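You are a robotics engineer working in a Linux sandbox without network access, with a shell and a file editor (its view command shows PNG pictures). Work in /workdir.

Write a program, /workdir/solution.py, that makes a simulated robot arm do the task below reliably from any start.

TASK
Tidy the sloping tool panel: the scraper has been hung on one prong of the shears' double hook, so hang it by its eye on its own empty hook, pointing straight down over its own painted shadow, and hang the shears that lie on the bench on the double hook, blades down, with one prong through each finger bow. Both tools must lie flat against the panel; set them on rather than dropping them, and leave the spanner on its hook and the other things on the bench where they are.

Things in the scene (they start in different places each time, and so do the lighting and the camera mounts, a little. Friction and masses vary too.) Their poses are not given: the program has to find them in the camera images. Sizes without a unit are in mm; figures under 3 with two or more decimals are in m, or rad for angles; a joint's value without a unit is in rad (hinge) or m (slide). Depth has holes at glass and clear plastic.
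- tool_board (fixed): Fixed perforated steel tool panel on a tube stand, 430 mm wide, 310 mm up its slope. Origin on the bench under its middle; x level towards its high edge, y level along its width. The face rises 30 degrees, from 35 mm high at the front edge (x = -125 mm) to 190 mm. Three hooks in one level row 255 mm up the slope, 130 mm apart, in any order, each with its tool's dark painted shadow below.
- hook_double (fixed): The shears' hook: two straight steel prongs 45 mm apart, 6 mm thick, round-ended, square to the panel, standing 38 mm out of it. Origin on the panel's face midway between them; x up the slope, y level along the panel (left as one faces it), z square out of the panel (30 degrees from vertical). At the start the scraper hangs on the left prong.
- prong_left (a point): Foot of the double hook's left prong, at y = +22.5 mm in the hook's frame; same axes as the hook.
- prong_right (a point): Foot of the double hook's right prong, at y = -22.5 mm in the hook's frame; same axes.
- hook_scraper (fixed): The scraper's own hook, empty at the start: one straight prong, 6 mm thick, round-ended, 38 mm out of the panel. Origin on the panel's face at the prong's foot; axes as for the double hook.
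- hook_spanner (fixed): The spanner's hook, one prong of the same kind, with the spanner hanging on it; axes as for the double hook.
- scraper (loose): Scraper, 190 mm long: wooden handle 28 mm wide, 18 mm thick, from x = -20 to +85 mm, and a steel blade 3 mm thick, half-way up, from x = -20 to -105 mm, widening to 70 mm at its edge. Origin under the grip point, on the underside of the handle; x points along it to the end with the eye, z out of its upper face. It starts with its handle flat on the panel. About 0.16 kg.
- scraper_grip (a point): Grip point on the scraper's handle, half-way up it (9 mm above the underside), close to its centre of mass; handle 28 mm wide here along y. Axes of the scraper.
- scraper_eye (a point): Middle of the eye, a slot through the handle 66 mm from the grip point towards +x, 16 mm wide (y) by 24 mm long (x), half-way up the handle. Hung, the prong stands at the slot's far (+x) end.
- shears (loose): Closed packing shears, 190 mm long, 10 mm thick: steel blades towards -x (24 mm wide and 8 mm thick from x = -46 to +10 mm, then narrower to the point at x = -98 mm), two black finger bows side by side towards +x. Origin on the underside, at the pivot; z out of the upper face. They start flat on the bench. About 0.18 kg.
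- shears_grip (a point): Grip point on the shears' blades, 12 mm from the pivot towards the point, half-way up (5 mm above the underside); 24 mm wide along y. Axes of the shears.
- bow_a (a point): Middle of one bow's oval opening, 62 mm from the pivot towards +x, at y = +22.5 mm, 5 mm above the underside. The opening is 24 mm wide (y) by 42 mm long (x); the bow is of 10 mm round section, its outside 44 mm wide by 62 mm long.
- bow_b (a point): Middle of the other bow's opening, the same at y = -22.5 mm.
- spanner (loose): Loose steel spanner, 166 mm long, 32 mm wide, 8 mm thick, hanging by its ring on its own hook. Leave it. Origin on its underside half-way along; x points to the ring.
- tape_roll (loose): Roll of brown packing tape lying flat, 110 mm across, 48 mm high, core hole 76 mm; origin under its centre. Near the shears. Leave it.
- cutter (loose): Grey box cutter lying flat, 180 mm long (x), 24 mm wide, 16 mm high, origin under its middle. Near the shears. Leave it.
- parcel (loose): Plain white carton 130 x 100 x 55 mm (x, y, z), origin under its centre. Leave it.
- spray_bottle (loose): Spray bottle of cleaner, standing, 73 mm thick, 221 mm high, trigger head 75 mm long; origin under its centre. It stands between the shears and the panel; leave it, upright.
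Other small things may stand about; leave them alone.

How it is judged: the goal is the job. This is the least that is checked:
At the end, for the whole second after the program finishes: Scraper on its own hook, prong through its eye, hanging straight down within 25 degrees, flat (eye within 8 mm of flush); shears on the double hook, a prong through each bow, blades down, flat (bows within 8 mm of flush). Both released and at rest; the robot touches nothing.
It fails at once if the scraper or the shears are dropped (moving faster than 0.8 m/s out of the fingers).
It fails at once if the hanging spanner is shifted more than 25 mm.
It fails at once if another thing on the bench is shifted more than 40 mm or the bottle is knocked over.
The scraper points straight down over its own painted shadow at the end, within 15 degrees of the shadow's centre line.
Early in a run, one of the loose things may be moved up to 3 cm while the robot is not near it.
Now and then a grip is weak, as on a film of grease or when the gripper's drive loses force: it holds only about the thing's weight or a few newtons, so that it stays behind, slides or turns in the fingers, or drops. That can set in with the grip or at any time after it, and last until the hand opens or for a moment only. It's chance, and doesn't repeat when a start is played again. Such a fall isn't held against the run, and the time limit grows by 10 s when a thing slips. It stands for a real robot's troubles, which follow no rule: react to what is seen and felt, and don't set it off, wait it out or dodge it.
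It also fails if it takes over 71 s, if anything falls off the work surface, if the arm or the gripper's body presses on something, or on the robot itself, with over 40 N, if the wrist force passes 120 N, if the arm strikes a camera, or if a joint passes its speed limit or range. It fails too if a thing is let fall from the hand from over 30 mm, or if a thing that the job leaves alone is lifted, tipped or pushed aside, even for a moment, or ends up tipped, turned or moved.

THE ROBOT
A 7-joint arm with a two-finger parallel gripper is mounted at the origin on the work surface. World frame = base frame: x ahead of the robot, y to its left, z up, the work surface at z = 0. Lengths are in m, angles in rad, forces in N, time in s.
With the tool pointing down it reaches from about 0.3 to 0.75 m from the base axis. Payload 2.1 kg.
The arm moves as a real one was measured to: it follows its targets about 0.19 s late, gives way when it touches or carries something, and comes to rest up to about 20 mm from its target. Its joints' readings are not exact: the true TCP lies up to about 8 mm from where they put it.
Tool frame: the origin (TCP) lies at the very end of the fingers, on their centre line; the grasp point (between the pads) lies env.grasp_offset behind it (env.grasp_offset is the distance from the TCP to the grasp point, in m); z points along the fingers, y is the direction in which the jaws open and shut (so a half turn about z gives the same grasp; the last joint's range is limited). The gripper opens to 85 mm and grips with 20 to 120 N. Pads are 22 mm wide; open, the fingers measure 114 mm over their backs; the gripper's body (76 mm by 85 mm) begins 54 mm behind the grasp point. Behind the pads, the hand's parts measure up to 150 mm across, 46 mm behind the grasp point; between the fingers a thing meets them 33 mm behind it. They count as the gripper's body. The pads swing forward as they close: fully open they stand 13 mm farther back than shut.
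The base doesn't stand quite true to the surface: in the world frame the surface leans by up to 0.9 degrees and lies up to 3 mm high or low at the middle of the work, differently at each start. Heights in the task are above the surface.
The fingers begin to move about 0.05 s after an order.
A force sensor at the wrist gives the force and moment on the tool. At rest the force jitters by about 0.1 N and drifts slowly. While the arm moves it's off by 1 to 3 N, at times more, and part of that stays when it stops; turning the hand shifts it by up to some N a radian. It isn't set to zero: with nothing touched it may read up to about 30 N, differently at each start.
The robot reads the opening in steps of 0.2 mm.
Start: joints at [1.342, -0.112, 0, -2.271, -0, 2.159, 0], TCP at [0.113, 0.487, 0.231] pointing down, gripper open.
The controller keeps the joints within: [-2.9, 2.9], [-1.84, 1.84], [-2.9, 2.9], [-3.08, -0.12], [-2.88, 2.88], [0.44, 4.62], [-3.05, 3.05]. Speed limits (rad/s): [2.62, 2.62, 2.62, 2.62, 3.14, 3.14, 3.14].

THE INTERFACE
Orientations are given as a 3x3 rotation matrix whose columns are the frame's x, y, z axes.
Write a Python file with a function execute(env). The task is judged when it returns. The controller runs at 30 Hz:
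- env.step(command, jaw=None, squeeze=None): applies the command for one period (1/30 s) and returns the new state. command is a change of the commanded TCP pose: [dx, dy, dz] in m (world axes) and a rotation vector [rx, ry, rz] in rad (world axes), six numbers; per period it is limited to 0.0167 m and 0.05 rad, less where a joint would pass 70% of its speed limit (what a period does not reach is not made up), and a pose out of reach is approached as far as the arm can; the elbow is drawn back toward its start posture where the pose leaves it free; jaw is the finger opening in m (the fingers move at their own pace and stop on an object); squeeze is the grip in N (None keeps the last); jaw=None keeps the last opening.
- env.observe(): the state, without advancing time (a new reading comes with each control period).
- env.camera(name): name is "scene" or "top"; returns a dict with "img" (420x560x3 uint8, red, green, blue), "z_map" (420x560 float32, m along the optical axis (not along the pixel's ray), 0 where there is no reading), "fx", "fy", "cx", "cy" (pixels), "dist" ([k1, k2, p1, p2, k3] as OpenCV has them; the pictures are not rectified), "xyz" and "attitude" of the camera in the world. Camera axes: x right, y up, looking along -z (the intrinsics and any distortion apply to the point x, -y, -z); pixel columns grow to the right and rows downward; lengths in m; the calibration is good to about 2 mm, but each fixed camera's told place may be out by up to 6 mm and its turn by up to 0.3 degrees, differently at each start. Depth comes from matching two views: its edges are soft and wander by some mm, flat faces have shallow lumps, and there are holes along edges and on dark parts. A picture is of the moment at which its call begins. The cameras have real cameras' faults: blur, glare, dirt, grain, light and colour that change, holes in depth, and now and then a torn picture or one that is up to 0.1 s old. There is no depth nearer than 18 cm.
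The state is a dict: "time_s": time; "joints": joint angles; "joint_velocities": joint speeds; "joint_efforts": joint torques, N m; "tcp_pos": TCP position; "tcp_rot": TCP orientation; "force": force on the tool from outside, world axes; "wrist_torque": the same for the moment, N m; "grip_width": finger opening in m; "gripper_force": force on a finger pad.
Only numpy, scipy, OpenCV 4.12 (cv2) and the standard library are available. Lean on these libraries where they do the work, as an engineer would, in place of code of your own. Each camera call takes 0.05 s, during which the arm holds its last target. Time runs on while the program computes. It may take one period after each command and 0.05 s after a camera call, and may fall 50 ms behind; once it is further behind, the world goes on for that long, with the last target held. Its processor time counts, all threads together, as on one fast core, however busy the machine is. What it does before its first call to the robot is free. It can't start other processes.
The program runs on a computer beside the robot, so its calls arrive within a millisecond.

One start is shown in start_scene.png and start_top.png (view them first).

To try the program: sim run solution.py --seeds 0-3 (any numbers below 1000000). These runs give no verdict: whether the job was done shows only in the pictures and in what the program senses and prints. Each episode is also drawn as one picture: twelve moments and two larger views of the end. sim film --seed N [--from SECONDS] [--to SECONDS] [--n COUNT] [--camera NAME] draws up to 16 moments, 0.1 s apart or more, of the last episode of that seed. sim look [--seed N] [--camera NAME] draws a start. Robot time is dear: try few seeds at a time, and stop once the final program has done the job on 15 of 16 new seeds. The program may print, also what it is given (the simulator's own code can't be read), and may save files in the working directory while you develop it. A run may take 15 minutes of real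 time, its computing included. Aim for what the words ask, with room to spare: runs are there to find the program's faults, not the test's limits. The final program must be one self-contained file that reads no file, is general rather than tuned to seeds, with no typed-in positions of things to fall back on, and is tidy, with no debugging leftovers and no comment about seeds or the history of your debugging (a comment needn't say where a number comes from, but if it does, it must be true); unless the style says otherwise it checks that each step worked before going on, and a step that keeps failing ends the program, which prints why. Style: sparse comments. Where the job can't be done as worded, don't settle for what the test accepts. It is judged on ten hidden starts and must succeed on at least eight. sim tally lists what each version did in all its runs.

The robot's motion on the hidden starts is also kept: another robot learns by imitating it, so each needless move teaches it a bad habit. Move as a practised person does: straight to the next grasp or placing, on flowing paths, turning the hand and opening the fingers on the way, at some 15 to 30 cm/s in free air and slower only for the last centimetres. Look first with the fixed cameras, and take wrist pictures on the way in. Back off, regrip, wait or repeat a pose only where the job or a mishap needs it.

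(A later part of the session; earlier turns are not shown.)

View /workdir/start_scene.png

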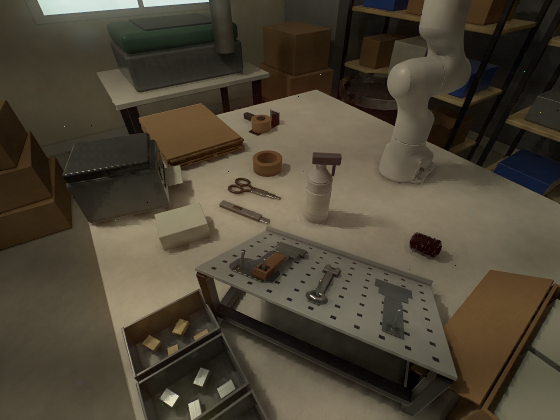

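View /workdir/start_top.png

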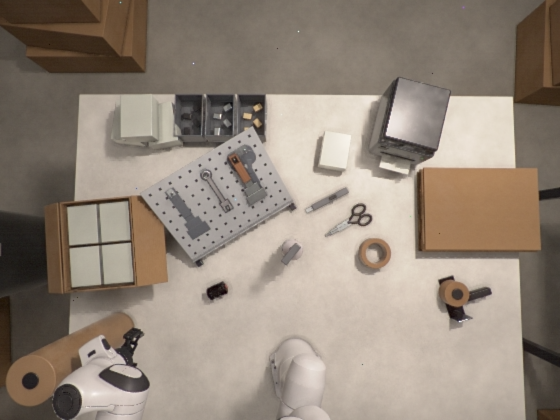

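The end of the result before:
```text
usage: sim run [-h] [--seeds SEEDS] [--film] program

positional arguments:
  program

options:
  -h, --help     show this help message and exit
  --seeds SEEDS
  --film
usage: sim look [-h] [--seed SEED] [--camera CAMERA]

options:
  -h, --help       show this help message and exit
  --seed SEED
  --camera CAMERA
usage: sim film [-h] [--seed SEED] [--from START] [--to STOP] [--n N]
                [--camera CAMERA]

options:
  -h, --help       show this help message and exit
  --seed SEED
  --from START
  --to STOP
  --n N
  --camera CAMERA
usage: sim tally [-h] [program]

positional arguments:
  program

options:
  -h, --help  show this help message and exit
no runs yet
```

```bash
cd /workdir; mkdir -p data; cat > cap.py <<'E'
import numpy as np, pickle, os, time
def execute(env):
    s=env.observe()
    fr={'top':[],'scene':[]}
    for i in range(3):
        for n in fr: fr[n].append(env.camera(n))
    k=int(abs(fr['top'][0]['xyz'][0])*1e6)
    print(k, env.grasp_offset, s, [a for a in dir(env) if a[0]!='_'])
    for n in fr: print(n,{a:b for a,b in fr[n][0].items() if a not in('img','z_map')})
    pickle.dump((s,fr),open(f'/workdir/data/cap_{k}.pkl','wb'))
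E
time sim run cap.py --seeds 0-7; ls data pics
```

```text
seed 0: ran (1.6 s)
  peaks (forces smoothed over 0.04 s; joint_speed as a share of its limit): {'wrist_N': 0.04, 'joint_speed': 0.0}
  printed:
    455351 0.0187 {'time_s': 0.0, 'joints': array([ 1.34199886e+00, -1.05368560e-01,  2.30620224e-06, -2.27318711e+00,
           -2.92064027e-07,  2.15878873e+00,  2.22135809e-06]), 'joint_velocities': array([-2.16674840e-03, -8.04153322e-04, -1.91534089e-03,  1.41622568e-06,
            1.04041097e-03,  3.39985506e-03,  1.64061566e-04]), 'joint_efforts': array([ -0.06789076, -28.25162869,  -0.17269664,  23.6992601 ,
             0.65655538,   2.67877001,   0.03119607]), 'tcp_pos': array([0.11299968, 0.48524162, 0.22709167]), 'tcp_rot': array([[ 2.26797024e-01,  9.73939894e-01, -2.04750009e-03],
           [ 9.73900187e-01, -2.26806266e-01, -8.79449314e-03],
           [-9.02969357e-03,  5.04150830e-07, -9.99959231e-01]]), 'force': array([  8.72196752,  17.0159144 , -28.51774962]), 'wrist_torque': array([ 0.45377947, -0.55776478, -0.19655027]), 'gripper_force': 0.0, 'grip_width': 0.085417} ['MotionError', 'camera', 'grasp_offset', 'observe', 'step']
    top {'fx': 341.34625, 'fy': 340.92625, 'cx': 278.51125, 'cy': 211.2325, 'dist': array([-5.351e-02,  6.217e-02,  3.000e-05,  8.800e-04, -2.040e-02]), 'xyz': array([0.45535184, 0.03955003, 1.25753788]), 'attitude': array([[-0.00734885,  0.99600269, -0.08902046],
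           [-0.99995349, -0.00787553, -0.00556659],
           [-0.00624543,  0.08897542,  0.99601424]])}
    scene {'fx': 286.9611111111111, 'fy': 286.9611111111111, 'cx': 279.5, 'cy': 209.5, 'dist': array([-0.0058,  0.0002,  0.    ,  0.    ,  0.    ]), 'xyz': array([0.85817265, 0.48313696, 0.6321527 ]), 'attitude': array([[-0.80931275, -0.40446072,  0.42593944],
           [ 0.58722434, -0.57372054,  0.57097488],
           [ 0.01343329,  0.71221926,  0.70182852]])}
seed 1: ran (1.6 s)
  peaks (forces smoothed over 0.04 s; joint_speed as a share of its limit): {'wrist_N': 0.04, 'joint_speed': 0.0}
  printed:
    453382 0.0187 {'time_s': 0.0, 'joints': array([ 1.34200021e+00, -1.05328590e-01,  1.81825785e-07, -2.27317012e+00,
            3.02993026e-07,  2.15879564e+00, -5.84314784e-07]), 'joint_velocities': array([-0.00173687, -0.00019719,  0.00208391,  0.00169913,  0.00116854,
            0.00185048,  0.00136497]), 'joint_efforts': array([ -0.33876569, -27.94454509,  -0.46717025,  23.81511111,
             0.66722632,   2.70703318,   0.03071642]), 'tcp_pos': array([0.11300105, 0.48524643, 0.22707998]), 'tcp_rot': array([[ 2.26795318e-01,  9.73940282e-01, -2.05185065e-03],
           [ 9.73900435e-01, -2.26804600e-01, -8.80997683e-03],
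           [-9.04576049e-03, -2.36744870e-07, -9.99959086e-01]]), 'force': array([  2.6036536 , -16.04188641,  -7.34883402]), 'wrist_torque': array([-0.1886052 ,  0.03320267, -0.16089497]), 'gripper_force': 0.0, 'grip_width': 0.085417} ['MotionError', 'camera', 'grasp_offset', 'observe', 'step']
    top {'fx': 341.34625, 'fy': 340.92625, 'cx': 278.51125, 'cy': 211.2325, 'dist': array([-5.351e-02,  6.217e-02,  3.000e-05,  8.800e-04, -2.040e-02]), 'xyz': array([0.45338242, 0.06167197, 1.27716794]), 'attitude': array([[-2.01321070e-02,  9.96047511e-01, -8.65104328e-02],
           [-9.99796026e-01, -2.01962237e-02,  1.34113927e-04],
           [-1.61360021e-03,  8.64954870e-02,  9.96250936e-01]])}
    scene {'fx': 286.9611111111111, 'fy': 286.9611111111111, 'cx': 279.5, 'cy': 209.5, 'dist': array([-0.0058,  0.0002,  0.    ,  0.    ,  0.    ]), 'xyz': array([0.86806062, 0.46746598, 0.5832286 ]), 'attitude': array([[-0.7841375 , -0.41562557,  0.46085113],
           [ 0.6204029 , -0.54309741,  0.56581397],
           [ 0.0151203 ,  0.72958933,  0.68371835]])}
seed 2: ran (1.6 s)
  peaks (forces smoothed over 0.04 s; joint_speed as a share of its limit): {'wrist_N': 0.08, 'joint_speed': 0.0}
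  printed:
    445569 0.0187 {'time_s': 0.0, 'joints': array([ 1.34200213e+00, -1.05375847e-01,  1.25292461e-06, -2.27319150e+00,
           -1.35547529e-06,  2.15879302e+00,  2.45423379e-07]), 'joint_velocities': array([ 0.0012943 ,  0.00029634,  0.00114934, -0.00236018,  0.00082498,
            0.00082092,  0.0003823 ]), 'joint_efforts': array([-2.36884000e-03, -2.83178655e+01, -1.10089344e-01,  2.36745420e+01,
            6.58623867e-01,  2.67369071e+00,  2.10970938e-02]), 'tcp_pos': array([0.1129988 , 0.48524192, 0.22709369]), 'tcp_rot': array([[ 2.26792375e-01,  9.73940982e-01, -2.04509795e-03],
           [ 9.73901336e-01, -2.26801596e-01, -8.78767914e-03],
           [-9.02251233e-03,  1.25499646e-06, -9.99959296e-01]]), 'force': array([ -0.64986338,  -6.2608516 , -24.4252907 ]), 'wrist_torque': array([ 0.16157096,  0.36097958, -0.09854747]), 'gripper_force': 0.0, 'grip_width': 0.085417} ['MotionError', 'camera', 'grasp_offset', 'observe', 'step']
    top {'fx': 341.34625, 'fy': 340.92625, 'cx': 278.51125, 'cy': 211.2325, 'dist': array([-5.351e-02,  6.217e-02,  3.000e-05,  8.800e-04, -2.040e-02]), 'xyz': array([0.44556911, 0.06424651, 1.28058481]), 'attitude': array([[ 0.01451947,  0.9951774 , -0.09701093],
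           [-0.9997705 ,  0.01597763,  0.01427096],
           [ 0.01575214,  0.09678146,  0.995181  ]])}
    scene {'fx': 286.9611111111111, 'fy': 286.9611111111111, 'cx': 279.5, 'cy': 209.5, 'dist': array([-0.0058,  0.0002,  0.    ,  0.    ,  0.    ]), 'xyz': array([0.87568864, 0.48816596, 0.61652834]), 'attitude': array([[-0.80309665, -0.41712667,  0.42548926],
           [ 0.59566952, -0.54452727,  0.59048106],
           [-0.0146149 ,  0.72766434,  0.68577767]])}
seed 3: ran (1.6 s)
  peaks (forces smoothed over 0.04 s; joint_speed as a share of its limit): {'wrist_N': 0.05, 'joint_speed': 0.0}
  printed:
    442917 0.0187 {'time_s': 0.0, 'joints': array([ 1.34200077e+00, -1.05363954e-01, -1.40214454e-05, -2.27318457e+00,
            2.17254595e-06,  2.15879076e+00,  6.00675749e-07]), 'joint_velocities': array([ 2.00181525e-04,  9.21186471e-04, -3.57401998e-04, -1.25166624e-03,
           -4.99756657e-05, -1.27428743e-03, -4.22076133e-05]), 'joint_efforts': array([  0.3646051 , -28.23259771,   0.28470894,  23.69392096,
             0.66377242,   2.68498083,   0.03231814]), 'tcp_pos': array([0.11300627, 0.48524128, 0.22709068]), 'tcp_rot': array([[ 2.26810707e-01,  9.73936700e-01, -2.05130432e-03],
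           [ 9.73897000e-01, -2.26819983e-01, -8.79364660e-03],
           [-9.02973196e-03, -3.26592096e-06, -9.99959231e-01]]), 'force': array([ 7.97691692, -0.13515665,  0.54360075]), 'wrist_torque': array([-0.00075563, -0.10873213, -0.06656559]), 'gripper_force': 0.0, 'grip_width': 0.085417} ['MotionError', 'camera', 'grasp_offset', 'observe', 'step']
    top {'fx': 341.34625, 'fy': 340.92625, 'cx': 278.51125, 'cy': 211.2325, 'dist': array([-5.351e-02,  6.217e-02,  3.000e-05,  8.800e-04, -2.040e-02]), 'xyz': array([0.44291746, 0.05525082, 1.27842776]), 'attitude': array([[ 0.02354424,  0.99659954, -0.07896223],
           [-0.99964402,  0.02247728, -0.01437405],
           [-0.01255032,  0.07927254,  0.99677397]])}
    scene {'fx': 286.9611111111111, 'fy': 286.9611111111111, 'cx': 279.5, 'cy': 209.5, 'dist': array([-0.0058,  0.0002,  0.    ,  0.    ,  0.    ]), 'xyz': array([0.86738268, 0.47646185, 0.61729588]), 'attitude': array([[-0.79808446, -0.42920236,  0.42290251],
           [ 0.60234487, -0.55018343,  0.57834146],
           [-0.01555156,  0.71629849,  0.69762069]])}
seed 4: ran (1.6 s)
  peaks (forces smoothed over 0.04 s; joint_speed as a share of its limit): {'wrist_N': 0.04, 'joint_speed': 0.0}
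  printed:
    449873 0.0187 {'time_s': 0.0, 'joints': array([ 1.34200059e+00, -1.05324746e-01,  7.47123218e-07, -2.27316578e+00,
            5.50044524e-07,  2.15879534e+00, -2.49306675e-06]), 'joint_velocities': array([-0.00064131, -0.00116607, -0.00097978,  0.00040921,  0.00066464,
           -0.00041718,  0.00013039]), 'joint_efforts': array([-2.31598344e-01, -2.79376570e+01, -3.65160828e-01,  2.38152278e+01,
            6.58553018e-01,  2.71831980e+00,  1.82516390e-02]), 'tcp_pos': array([0.11300087, 0.48524788, 0.22707999]), 'tcp_rot': array([[ 2.26792678e-01,  9.73940897e-01, -2.05194134e-03],
           [ 9.73901052e-01, -2.26801960e-01, -8.80975945e-03],
           [-9.04556934e-03, -3.98893259e-07, -9.99959088e-01]]), 'force': array([-19.7358464 ,  -1.55689404,  -6.02369828]), 'wrist_torque': array([ 0.02949152,  0.61721083, -0.20556218]), 'gripper_force': 0.0, 'grip_width': 0.085417} ['MotionError', 'camera', 'grasp_offset', 'observe', 'step']
    top {'fx': 341.34625, 'fy': 340.92625, 'cx': 278.51125, 'cy': 211.2325, 'dist': array([-5.351e-02,  6.217e-02,  3.000e-05,  8.800e-04, -2.040e-02]), 'xyz': array([0.44987364, 0.05091109, 1.28333641]), 'attitude': array([[ 0.01189484,  0.99556721, -0.09329764],
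           [-0.99985521,  0.01070658, -0.01322641],
           [-0.01216888,  0.09344145,  0.99555041]])}
    scene {'fx': 286.9611111111111, 'fy': 286.9611111111111, 'cx': 279.5, 'cy': 209.5, 'dist': array([-0.0058,  0.0002,  0.    ,  0.    ,  0.    ]), 'xyz': array([0.8795083 , 0.50582108, 0.61158756]), 'attitude': array([[-7.78732903e-01, -4.17624695e-01,  4.68150274e-01],
           [ 6.27355612e-01, -5.18353405e-01,  5.81149450e-01],
           [-3.50734759e-05,  7.46256901e-01,  6.65658048e-01]])}
seed 5: ran (1.6 s)
  peaks (forces smoothed over 0.04 s; joint_speed as a share of its limit): {'wrist_N': 0.04, 'joint_speed': 0.0}
  printed:
    447824 0.0187 {'time_s': 0.0, 'joints': array([ 1.34200100e+00, -1.05383666e-01,  3.46918912e-07, -2.27319753e+00,
            9.04087381e-07,  2.15878914e+00, -2.70246951e-06]), 'joint_velocities': array([-0.00107853, -0.00226078,  0.0006145 ,  0.00017931,  0.00116352,
           -0.00302433, -0.00109921]), 'joint_efforts': array([ -0.08535155, -28.37152926,  -0.19813011,  23.64485971,
             0.65056569,   2.66776533,   0.03529569]), 'tcp_pos': array([0.11299872, 0.48523901, 0.22709454]), 'tcp_rot': array([[ 2.26792695e-01,  9.73940902e-01, -2.04751203e-03],
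           [ 9.73901242e-01, -2.26801938e-01, -8.78925540e-03],
           [-9.02459503e-03, -7.35591441e-07, -9.99959278e-01]]), 'force': array([  3.99874762, -20.05230374,  -3.88289109]), 'wrist_torque': array([-1.154387  , -0.38879164,  0.83864671]), 'gripper_force': 0.0, 'grip_width': 0.085417} ['MotionError', 'camera', 'grasp_offset', 'observe', 'step']
    top {'fx': 341.34625, 'fy': 340.92625, 'cx': 278.51125, 'cy': 211.2325, 'dist': array([-5.351e-02,  6.217e-02,  3.000e-05,  8.800e-04, -2.040e-02]), 'xyz': array([0.44782458, 0.05613857, 1.26630815]), 'attitude': array([[-0.01618074,  0.99632238, -0.08414218],
           [-0.99985873, -0.01574025,  0.00589589],
           [ 0.00454979,  0.0842257 ,  0.99643632]])}
    scene {'fx': 286.9611111111111, 'fy': 286.9611111111111, 'cx': 279.5, 'cy': 209.5, 'dist': array([-0.0058,  0.0002,  0.    ,  0.    ,  0.    ]), 'xyz': array([0.8645047 , 0.46828239, 0.61624079]), 'attitude': array([[-0.82678468, -0.37463794,  0.41961113],
           [ 0.56192714, -0.58425656,  0.5855614 ],
           [ 0.02578704,  0.71992408,  0.6935736 ]])}
seed 6: ran (1.6 s)
  peaks (forces smoothed over 0.04 s; joint_speed as a share of its limit): {'wrist_N': 0.03, 'joint_speed': 0.0}
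  printed:
    488229 0.0187 {'time_s': 0.0, 'joints': array([ 1.34199868e+00, -1.05343201e-01,  4.50258181e-07, -2.27317573e+00,
           -2.00018453e-06,  2.15879509e+00, -2.15806262e-07]), 'joint_velocities': array([ 5.08294596e-06, -1.03974427e-03, -5.32144306e-04,  8.93301151e-04,
            6.14897324e-04, -4.05652508e-04, -2.20422125e-04]), 'joint_efforts': array([-3.01070390e-01, -2.80401613e+01, -4.40300249e-01,  2.37720913e+01,
            6.49659249e-01,  2.70111692e+00,  2.43232519e-02]), 'tcp_pos': array([0.11300185, 0.4852452 , 0.22708469]), 'tcp_rot': array([[ 2.26795679e-01,  9.73940206e-01, -2.04805135e-03],
           [ 9.73900430e-01, -2.26804927e-01, -8.80218552e-03],
           [-9.03731051e-03,  1.69955721e-06, -9.99959163e-01]]), 'force': array([-8.98645531, 22.56385918,  2.53262591]), 'wrist_torque': array([0.60521819, 0.21163502, 0.26280948]), 'gripper_force': 0.0, 'grip_width': 0.085417} ['MotionError', 'camera', 'grasp_offset', 'observe', 'step']
    top {'fx': 341.34625, 'fy': 340.92625, 'cx': 278.51125, 'cy': 211.2325, 'dist': array([-5.351e-02,  6.217e-02,  3.000e-05,  8.800e-04, -2.040e-02]), 'xyz': array([0.48822934, 0.04315074, 1.27256972]), 'attitude': array([[ 1.27341036e-02,  9.97968026e-01, -6.24312616e-02],
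           [-9.99918915e-01,  1.27041163e-02, -8.77272392e-04],
           [-8.23557913e-05,  6.24373706e-02,  9.98048881e-01]])}
    scene {'fx': 286.9611111111111, 'fy': 286.9611111111111, 'cx': 279.5, 'cy': 209.5, 'dist': array([-0.0058,  0.0002,  0.    ,  0.    ,  0.    ]), 'xyz': array([0.86628757, 0.48098537, 0.61868932]), 'attitude': array([[-0.79702338, -0.41414193,  0.43959093],
           [ 0.60385424, -0.55930807,  0.56792124],
           [ 0.01066676,  0.71809536,  0.69586297]])}
seed 7: ran (1.6 s)
  peaks (forces smoothed over 0.04 s; joint_speed as a share of its limit): {'wrist_N': 0.04, 'joint_speed': 0.0}
  printed:
    425460 0.0187 {'time_s': 0.0, 'joints': array([ 1.34199906e+00, -1.05384420e-01,  1.45081178e-07, -2.27319849e+00,
            5.55896228e-07,  2.15878913e+00, -4.25758176e-07]), 'joint_velocities': array([ 0.00024325, -0.00029339,  0.00142851, -0.00137503,  0.00053573,
            0.00113601, -0.00098859]), 'joint_efforts': array([ 1.23230666e-01, -2.83921030e+01,  4.92200419e-04,  2.36596984e+01,
            6.53330971e-01,  2.65703169e+00,  3.19852932e-02]), 'tcp_pos': array([0.11299974, 0.48523843, 0.22709448]), 'tcp_rot': array([[ 2.26796807e-01,  9.73939945e-01, -2.04732143e-03],
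           [ 9.73900283e-01, -2.26806048e-01, -8.78953555e-03],
           [-9.02482465e-03, -4.48316374e-07, -9.99959275e-01]]), 'force': array([  4.7263336 , -15.86194313,   1.7864248 ]), 'wrist_torque': array([-0.34964798, -0.09185888,  0.06521899]), 'gripper_force': 0.0, 'grip_width': 0.085417} ['MotionError', 'camera', 'grasp_offset', 'observe', 'step']
    top {'fx': 341.34625, 'fy': 340.92625, 'cx': 278.51125, 'cy': 211.2325, 'dist': array([-5.351e-02,  6.217e-02,  3.000e-05,  8.800e-04, -2.040e-02]), 'xyz': array([0.42546023, 0.03584386, 1.26041944]), 'attitude': array([[ 0.02993288,  0.99363108, -0.10863378],
           [-0.99922186,  0.02695306, -0.02879579],
           [-0.02568438,  0.10941119,  0.99366468]])}
    scene {'fx': 286.9611111111111, 'fy': 286.9611111111111, 'cx': 279.5, 'cy': 209.5, 'dist': array([-0.0058,  0.0002,  0.    ,  0.    ,  0.    ]), 'xyz': array([0.84808816, 0.46401075, 0.59545728]), 'attitude': array([[-0.80700842, -0.41482355,  0.42030802],
           [ 0.59032697, -0.54756462,  0.59303208],
           [-0.01585787,  0.72670105,  0.68677079]])}
8 run
data:
cap_425460.pkl
cap_442917.pkl
cap_445569.pkl
cap_447824.pkl
cap_449873.pkl
cap_453382.pkl
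cap_455351.pkl
cap_488229.pkl

pics:

real	0m12.216s
user	0m0.023s
sys	0m0.004s
```

```bash
cd /workdir; i=0; for k in 455351 453382 445569 442917 449873 447824 488229 425460; do mv data/cap_$k.pkl data/s$i.pkl; i=$((i+1)); done
cat > v.py <<'E'
import pickle,numpy as np,cv2
def load(i): return pickle.load(open(f'data/s{i}.pkl','rb'))
if __name__=='__main__':
  for n in('top','scene'):
    ims=[load(i)[1][n][0]['img'][:,:,::-1] for i in range(8)]
    ims=[cv2.resize(im[60:380,60:480] if n=='top' else im[100:420,100:520],None,fx=1.2,fy=1.2,interpolation=cv2.INTER_CUBIC) for im in ims]
    cv2.imwrite(f'pics/all_{n}.png',np.vstack([np.hstack(ims[:4]),np.hstack(ims[4:])]))
E
python3 v.py
```

View /workdir/pics/all_top.png

View /workdir/pics/all_scene.png

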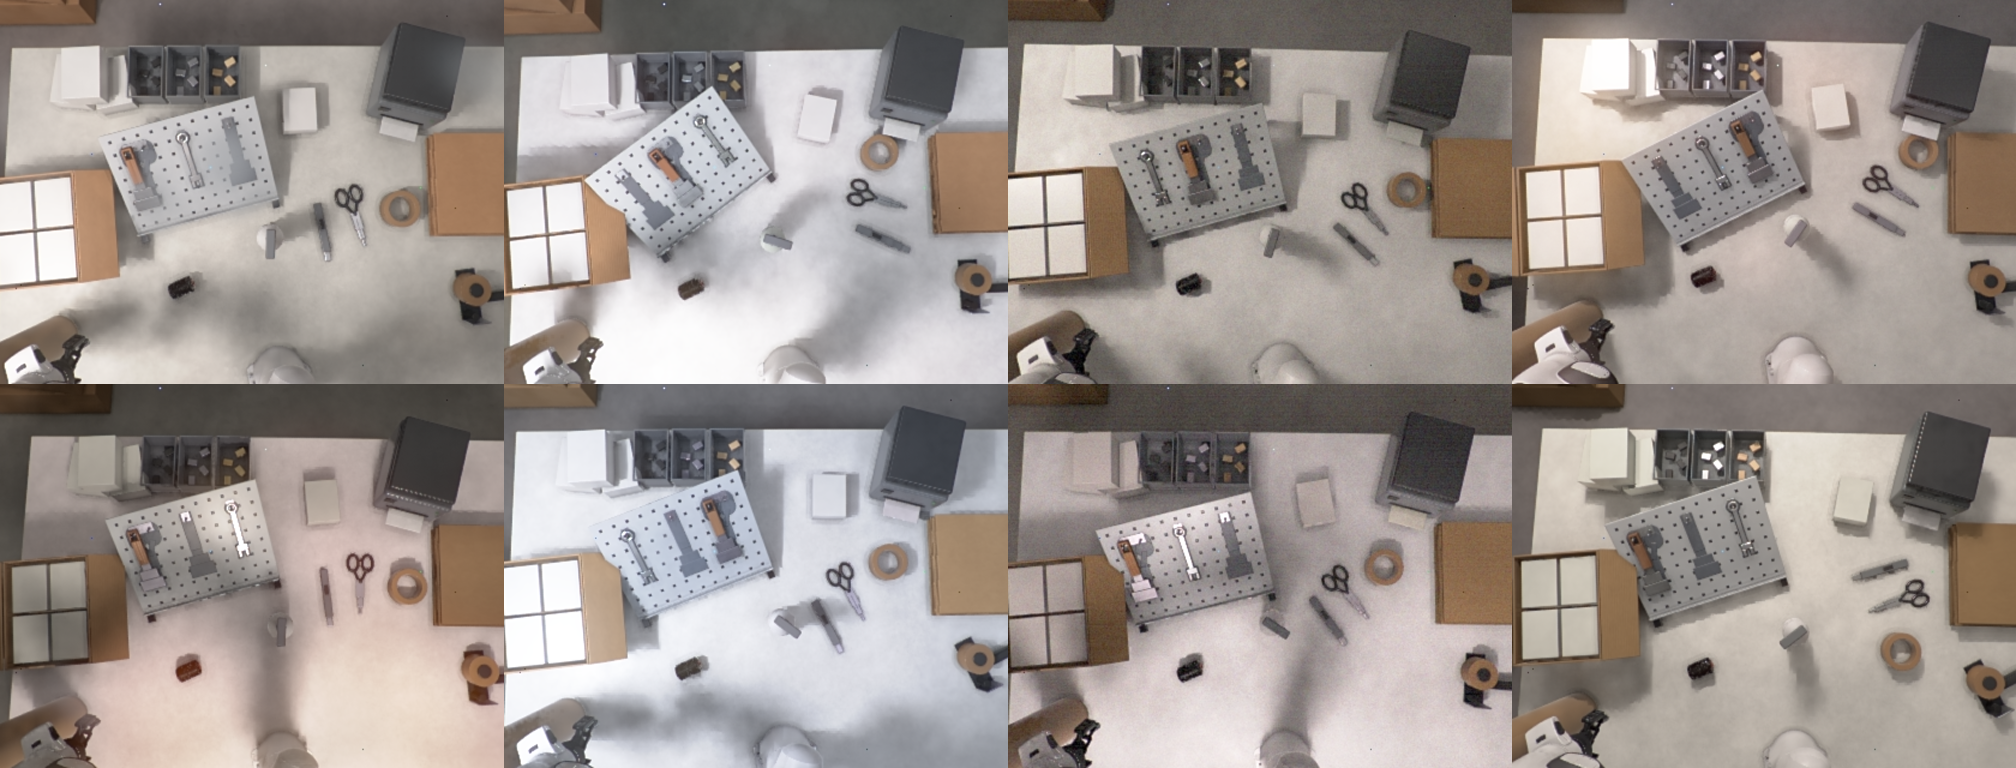

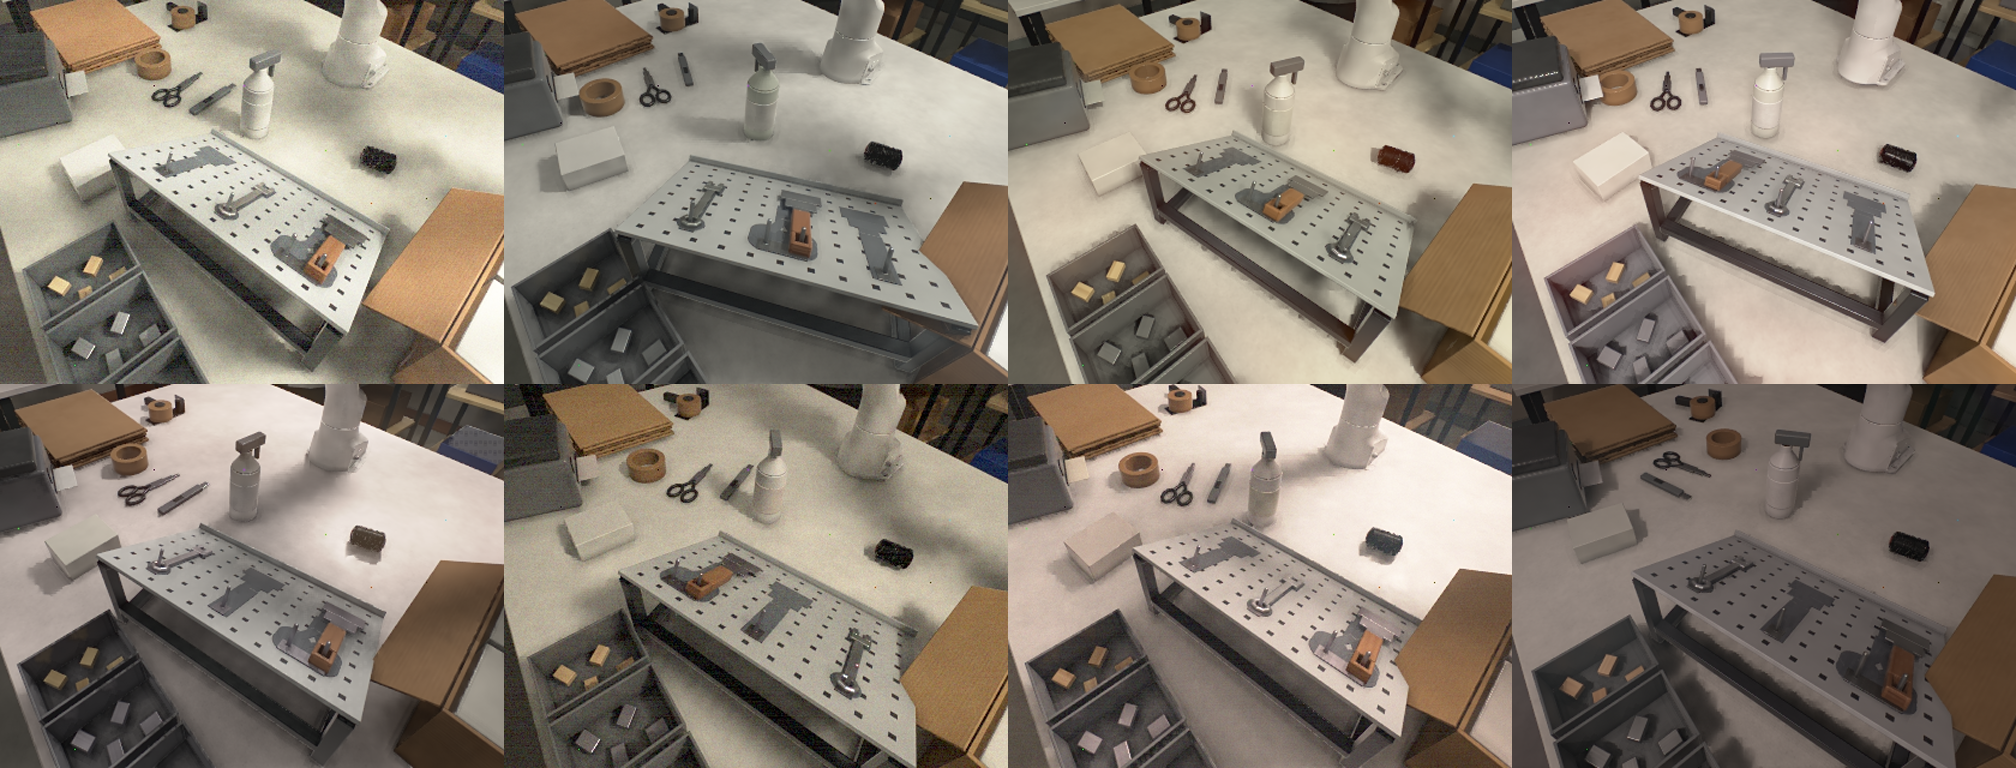

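```bash
cd /workdir; cat > geo.py <<'E'
import numpy as np,cv2
from v import load
class View:
    def __init__(s,fs):
        f=fs[0]
        s.K=np.array([[f['fx'],0,f['cx']],[0,f['fy'],f['cy']],[0,0,1]]); s.dist=np.asarray(f['dist'],float)
        s.R=f['attitude']@np.diag([1,-1,-1.]); s.t=np.array(f['xyz'])
        s.img=np.mean([g['img'] for g in fs],0).astype(np.float32)
        z=np.array([g['z_map'] for g in fs]); n=(z>0).sum(0); s.z=np.where(n>0,z.sum(0)/np.maximum(n,1),np.nan)
        uv=np.stack(np.meshgrid(np.arange(560.),np.arange(420.)),-1)
        r=cv2.undistortPoints(uv.reshape(-1,1,2),s.K,s.dist).reshape(420,560,2)
        s.rays=np.dstack([r,np.ones((420,560))])@s.R.T
        s.P=s.t+s.rays*s.z[...,None]
    def proj(s,P):
        c=(P-s.t)@s.R; x=c[...,0]/c[...,2]; y=c[...,1]/c[...,2]; k1,k2,p1,p2,k3=s.dist
        r=x*x+y*y; g=1+r*(k1+r*(k2+r*k3))
        return np.stack([s.K[0,0]*(x*g+2*p1*x*y+p2*(r+2*x*x))+s.K[0,2], s.K[1,1]*(y*g+p1*(r+2*y*y)+2*p2*x*y)+s.K[1,2]],-1)
    def sample(s,P,im=None):
        return cv2.remap(s.img if im is None else im,s.proj(P).astype(np.float32),None,cv2.INTER_CUBIC)
def views(i):
    fr=load(i)[1]; return View(fr['top']),View(fr['scene'])
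E
cat > t1.py <<'E'
from geo import *
rows=[]
for i in (0,1,6):
    r=[]
    for v in views(i):
        h=v.P[...,2]; c=cv2.applyColorMap(np.uint8(np.clip(np.nan_to_num((h+.01)/.1%1),0,1)*255),cv2.COLORMAP_TURBO); c[np.isnan(h)]=0; r.append(c)
    rows.append(np.vstack(r))
cv2.imwrite('pics/a.png',np.hstack(rows))
from scipy.optimize import least_squares
out=[]
for i in range(8):
    r=[]
    for v in views(i):
        P=v.P.reshape(-1,3); P=P[np.isfinite(P[:,0])]
        B=P[(abs(P[:,2])<.025)&(P[:,0]>.15)&(P[:,0]<.75)&(abs(P[:,1])<.5)]
        A=np.c_[B[:,:2]-[.5,0],np.ones(len(B))]
        p=least_squares(lambda p:A@p-B[:,2],[0,0,0],loss='cauchy',f_scale=.002).x
        sb=np.median(abs(A@p-B[:,2]))*1.48
        Q=P[(P[:,2]>.04)&(P[:,2]<.19)&(P[:,0]>.3)&(P[:,0]<.75)&(P[:,1]>0)&(P[:,1]<.45)]
        best=(0,)
        for yaw in np.radians(np.arange(-10,70,1)):
            n=np.array([-.5*np.cos(yaw),-.5*np.sin(yaw),.866]); h,e=np.histogram(Q@n,np.arange(-.4,.1,.006))
            if h.max()>best[0]: best=(h.max(),n,e[h.argmax()]+.003)
        n,d=best[1:]
        for k in range(4):
            I=Q[abs(Q@n-d)<.006]; c=I.mean(0); n=np.linalg.svd(I-c,full_matrices=False)[2][2]; n*=np.sign(n[2]); d=n@c
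        print(i,'bench',np.degrees(p[:2]).round(2),(p[2]*1e3).round(1),round(sb*1e3,1),'panel yaw %.1f slope %.1f'%(np.degrees(np.arctan2(-n[1],-n[0])),np.degrees(np.arccos(n[2]))),'d@',round(1e3*(n@[.55,.2,.11]-d),1),(np.std(I@n)*1e3).round(1))
        ey=np.cross(n,[0,0,-1.]);ey/=np.linalg.norm(ey); 
        if ey[1]<0: ey=-ey
        ex=np.cross(ey,n)
        if not r: c0=c
        c=c0-n*(n@c0-d)
        a,b=np.meshgrid(np.arange(.19,-.19,-.001),np.arange(.25,-.25,-.001),indexing='ij')
        im=v.sample(c+a[...,None]*ex+b[...,None]*ey); r.append(np.uint8(np.clip(im*170/np.median(im[100:300,100:400]),0,255))[...,::-1])
    out.append(np.vstack(r))
cv2.imwrite('pics/b.png',np.vstack([np.hstack(out[:4]),np.hstack(out[4:])]))
E
python3 t1.py
```

View /workdir/pics/a.png

View /workdir/pics/b.png

```text
0 bench [-0.03  0.53] 7.6 2.6 panel yaw 15.7 slope 30.2 d@ 17.0 2.3
0 bench [-0.25  0.71] 8.9 1.8 panel yaw 15.9 slope 29.8 d@ 11.7 1.8
1 bench [-0.76  0.26] -7.4 2.9 panel yaw 37.6 slope 29.5 d@ 46.4 2.4
1 bench [-0.66  0.1 ] -5.4 1.7 panel yaw 36.9 slope 29.4 d@ 43.4 1.5
2 bench [0.33 0.63] 4.4 2.8 panel yaw 17.5 slope 30.4 d@ 11.3 2.4
2 bench [0.21 0.85] -7.1 1.9 panel yaw 17.7 slope 30.2 d@ 16.5 1.7
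3 bench [0.89 0.07] -0.8 2.8 panel yaw 27.1 slope 30.8 d@ 11.4 2.4
3 bench [0.91 0.08] -4.6 1.8 panel yaw 27.3 slope 30.7 d@ 14.8 1.7
4 bench [-0.58 -0.14] 1.0 2.8 panel yaw 16.2 slope 29.0 d@ 31.5 2.3
4 bench [-0.59 -0.13] 9.8 1.9 panel yaw 16.8 slope 29.2 d@ 25.6 1.8
5 bench [-0.06  0.73] -0.4 2.8 panel yaw 21.9 slope 30.1 d@ 32.3 2.4
5 bench [-0.14  0.63] -3.0 1.9 panel yaw 22.0 slope 30.0 d@ 34.5 1.7
6 bench [-0.51 -0.09] 5.7 2.8 panel yaw 15.3 slope 29.3 d@ 12.3 2.5
6 bench [-0.44  0.12] 0.9 1.9 panel yaw 15.5 slope 29.3 d@ 17.1 1.8
7 bench [0.57 0.64] -2.9 2.8 panel yaw 20.8 slope 30.8 d@ 29.8 2.3
7 bench [0.24 0.74] 4.1 1.8 panel yaw 20.9 slope 30.4 d@ 24.5 1.6
```

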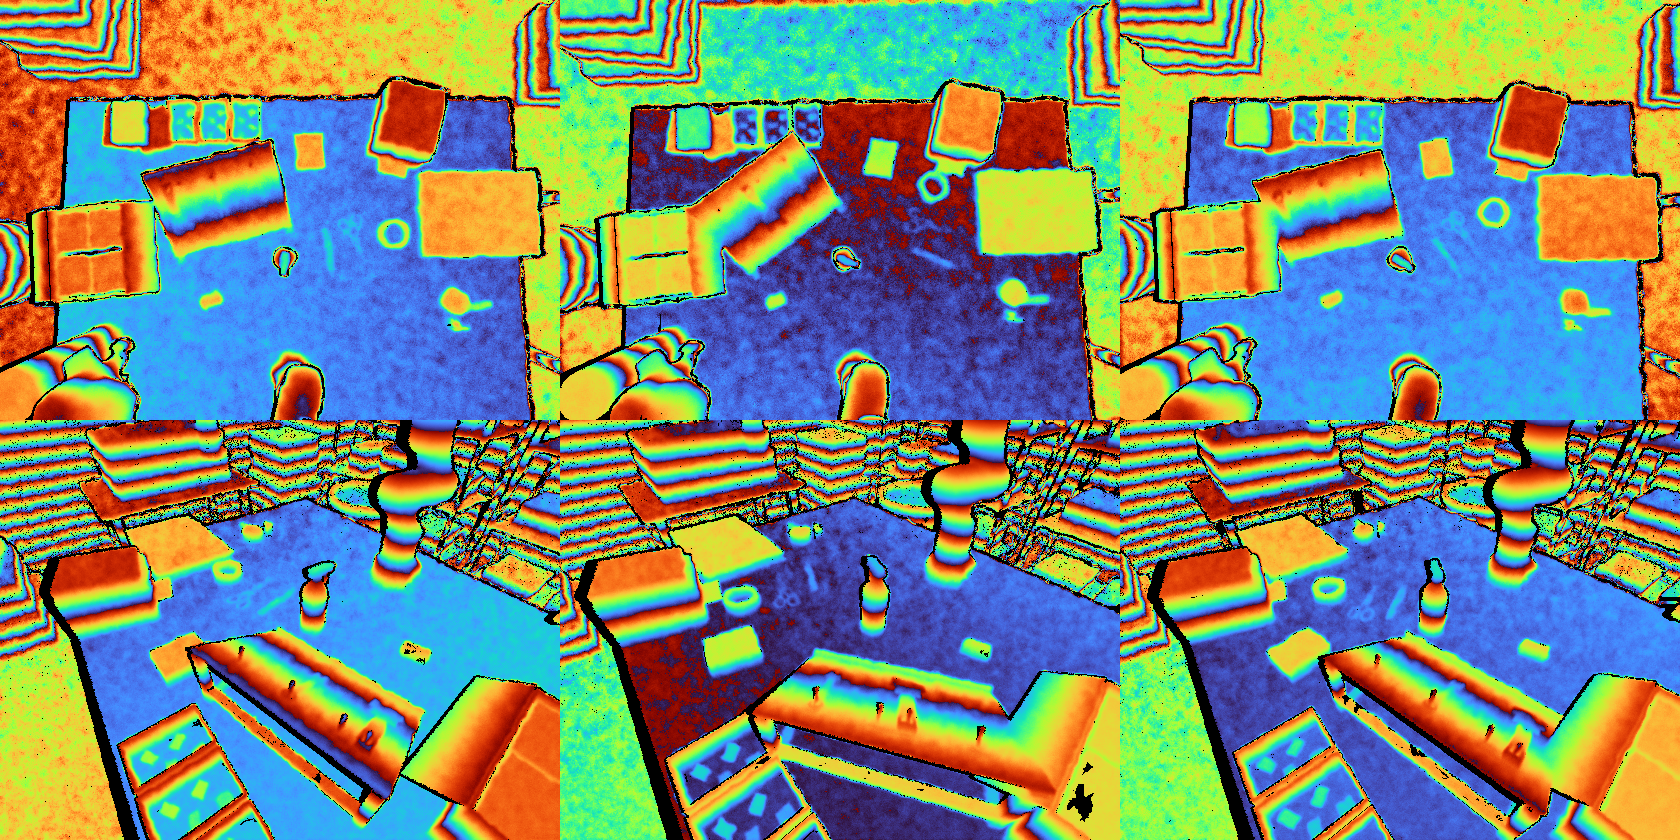

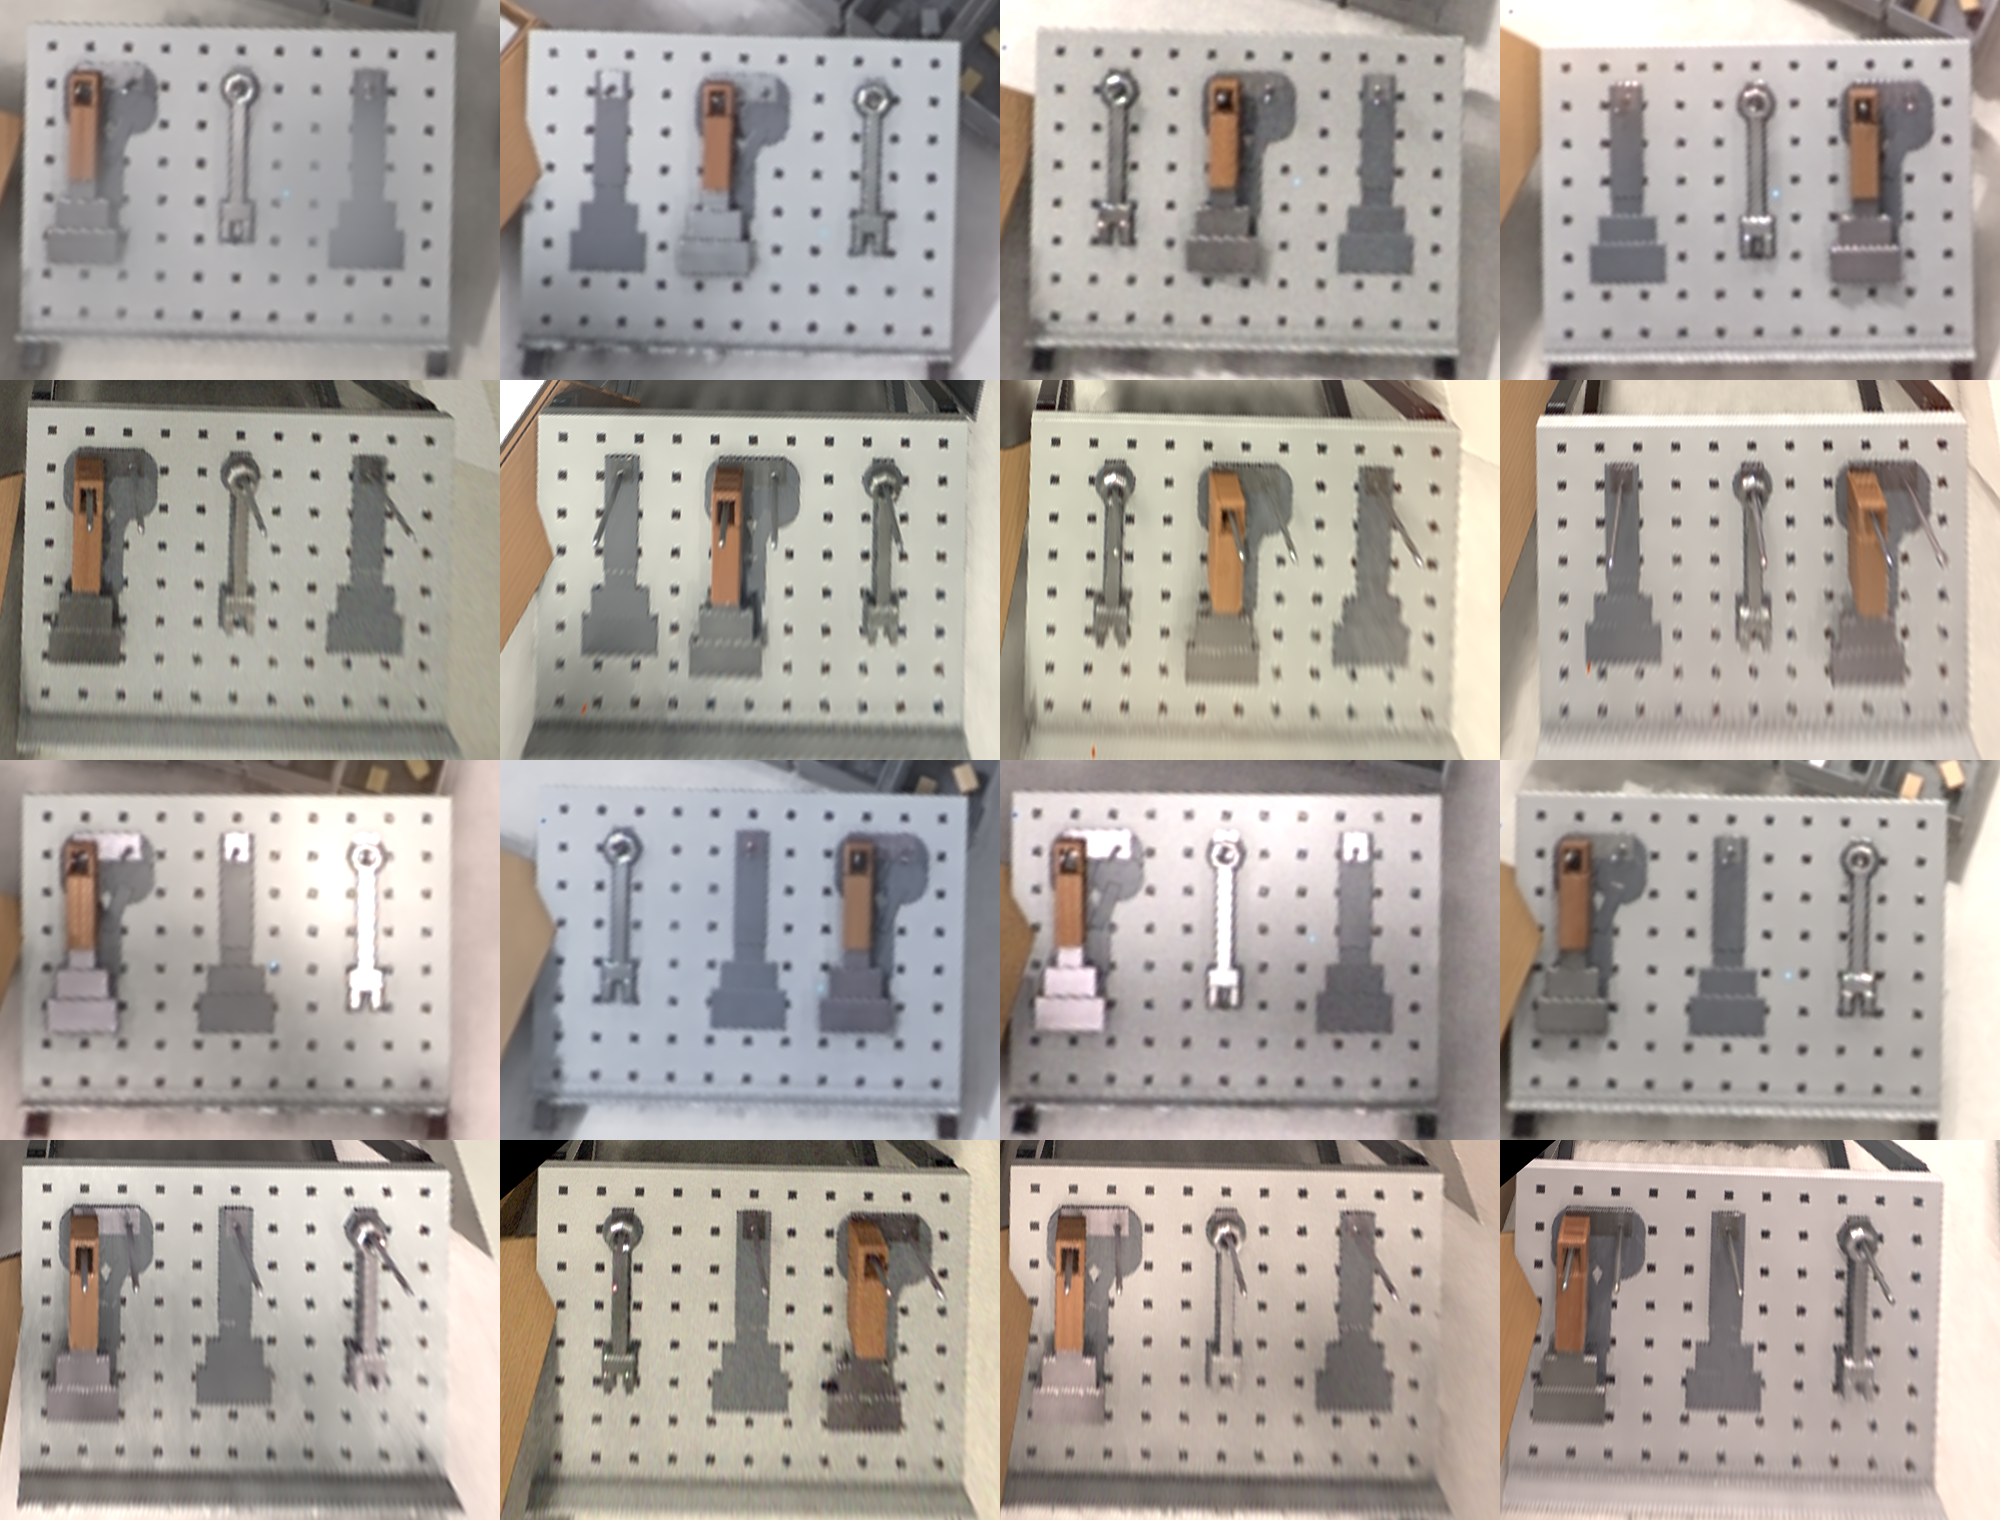

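```bash
cd /workdir; cat > t2.py <<'E'
from geo import *
from scipy.optimize import least_squares
from scipy.spatial.transform import Rotation as Ro
import pickle
H=np.array([[(3.5-i)*.038,(5-j)*.038,0] for i in range(8) for j in range(11)])
def rect(v,R,c,ha,hb,res,im=None,z=0):
    a,b=np.meshgrid(np.arange(ha,-ha-1e-9,-res),np.arange(hb,-hb-1e-9,-res),indexing='ij')
    return v.sample(c+z*R[:,2]+a[...,None]*R[:,0]+b[...,None]*R[:,1],im)
res={};acc=[[],[]]
for i in range(8):
  for ci,v in enumerate(views(i)):
    P=v.P.reshape(-1,3); P=P[np.isfinite(P[:,0])]
    Q=P[(P[:,2]>.04)&(P[:,2]<.19)&(P[:,0]>.3)&(P[:,0]<.75)&(P[:,1]>0)&(P[:,1]<.45)]
    best=(0,)
    for yaw in np.radians(np.arange(-10,70,1)):
        n=np.array([-.5*np.cos(yaw),-.5*np.sin(yaw),.866]); h,e=np.histogram(Q@n,np.arange(-.4,.1,.006))
        if h.max()>best[0]: best=(h.max(),n,e[h.argmax()]+.003)
    n,d=best[1:]
    for k in range(4):
        I=Q[abs(Q@n-d)<.006]; c=I.mean(0); n=np.linalg.svd(I-c,full_matrices=False)[2][2]; n*=np.sign(n[2]); d=n@c
    ey=np.cross(n,[0,0,-1.]);ey/=np.linalg.norm(ey); ey*=np.sign(ey[1]); R=np.c_[np.cross(ey,n),ey,n]
    g=np.log(v.img.mean(2)+5)
    for it in range(3):
        im=rect(v,R,c,.24,.3,.002,g); D=cv2.GaussianBlur(im,(0,0),4)-cv2.GaussianBlur(im,(0,0),1.2)
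        if it==0:
            T=np.zeros((153,211),np.float32); T[10::19,10::19]=1; T=cv2.GaussianBlur(T,(0,0),2);T-=T.mean()
            m=cv2.matchTemplate(np.clip(D,-.1,.1),T,cv2.TM_CCORR); u,w=cv2.minMaxLoc(m)[3]
            c=c+R@[.24-(w+76.5)*.002,.3-(u+105)*.002,0]; continue
        ob=[];px=[]
        for h in H:
            r=int(round((.24-h[0])/.002)); q=int(round((.3-h[1])/.002))
            if h[0]<.12 and h[0]>-.11 and min(abs(h[1]-y) for y in(-.13,0,.13))<.03: continue
            W=D[r-5:r+6,q-5:q+6]; w=np.maximum(W-.4*W.max(),0)
            if W.max()<.03: continue
            yy,xx=np.mgrid[-5:6,-5:6]; ob.append(h); px.append(v.proj(c+R@[.24-(r+(w*yy).sum()/w.sum())*.002,.3-(q+(w*xx).sum()/w.sum())*.002,0]))
        ob=np.array(ob);px=np.array(px)
        f=lambda p:(v.proj(c+p[:3]+ob@(Ro.from_rotvec(p[3:]).as_matrix()@R).T)-px).ravel()
        s=least_squares(f,np.zeros(6),loss='cauchy',f_scale=.2); c=c+s.x[:3]; R=Ro.from_rotvec(s.x[3:]).as_matrix()@R
    L=(P-c)@R; m=(abs(L[:,0])<.13)&(abs(L[:,1])<.19)&(abs(L[:,2])<.015)
    print(i,ci,len(ob),'res %.2f'%(np.median(abs(s.fun))*1.48),(c*1e3).round(1),Ro.from_matrix(R).as_euler('ZYX',degrees=True).round(2),'depth off %.1f'%(1e3*np.median(L[m,2])))
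    res[i,ci]=(R,c); im=rect(v,R,c,.17,.23,.0005); acc[ci].append(im*170/np.median(im))
pickle.dump(res,open('data/pan.pkl','wb'))
o=[]
for ci in(0,1):
    im=np.uint8(np.clip(np.mean(acc[ci],0),0,255))[...,::-1].copy()
    for y in(-.13,0,.13): cv2.drawMarker(im,(int(round((.23-y)/.0005)),int(round((.17-.1)/.0005))),(0,0,255),cv2.MARKER_CROSS,14,1)
    cv2.rectangle(im,(30,30),(890,650),(0,255,0),1); o.append(im)
cv2.imwrite('pics/b.png',np.hstack(o))
E
python3 t2.py
```

View /workdir/pics/b.png

```text
0 0 58 res 0.04 [596.  241.4 117.9] [ 14.16 -30.02   0.82] depth off 4.4
0 1 58 res 0.05 [587.3 238.3 120.4] [ 14.1  -29.9    0.86] depth off 2.3
1 0 58 res 0.05 [580.2 300.9 110.2] [ 35.7  -29.48   0.8 ] depth off -4.2
1 1 58 res 0.06 [585.4 291.9 107. ] [ 35.84 -29.54   0.54] depth off 0.2
2 0 58 res 0.05 [577.9 243.3 117.1] [ 16.15 -30.38   0.53] depth off 3.0
2 1 58 res 0.08 [569.6 245.3 109.3] [ 15.93 -30.43   0.94] depth off 0.4
3 0 58 res 0.04 [561.3 236.6 112.7] [ 27.87 -30.7   -0.35] depth off 0.3
3 1 58 res 0.09 [561.2 241.6 109.7] [ 28.01 -30.9   -0.38] depth off 0.4
4 0 58 res 0.06 [604.2 258.5 110.1] [ 1.588e+01 -2.935e+01 -1.000e-02] depth off 1.8
4 1 58 res 0.09 [605.3 259.5 117.4] [ 16.22 -29.37   0.15] depth off 1.9
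5 0 58 res 0.04 [599.1 278.6 111.9] [ 20.17 -30.21   0.93] depth off 3.8
5 1 58 res 0.06 [600.7 277.6 115.4] [ 20.63 -30.09   0.78] depth off -1.2
6 0 58 res 0.05 [569.3 274.  116. ] [ 14.57 -29.55   0.12] depth off 1.5
6 1 58 res 0.08 [575.5 277.6 116.8] [ 14.47 -29.59   0.35] depth off -1.1
7 0 58 res 0.05 [586.9 282.7 115.7] [ 19.38 -30.73   0.55] depth off -1.8
7 1 58 res 0.08 [586.3 285.8 116.8] [ 18.94 -30.46   0.78] depth off 2.0
```

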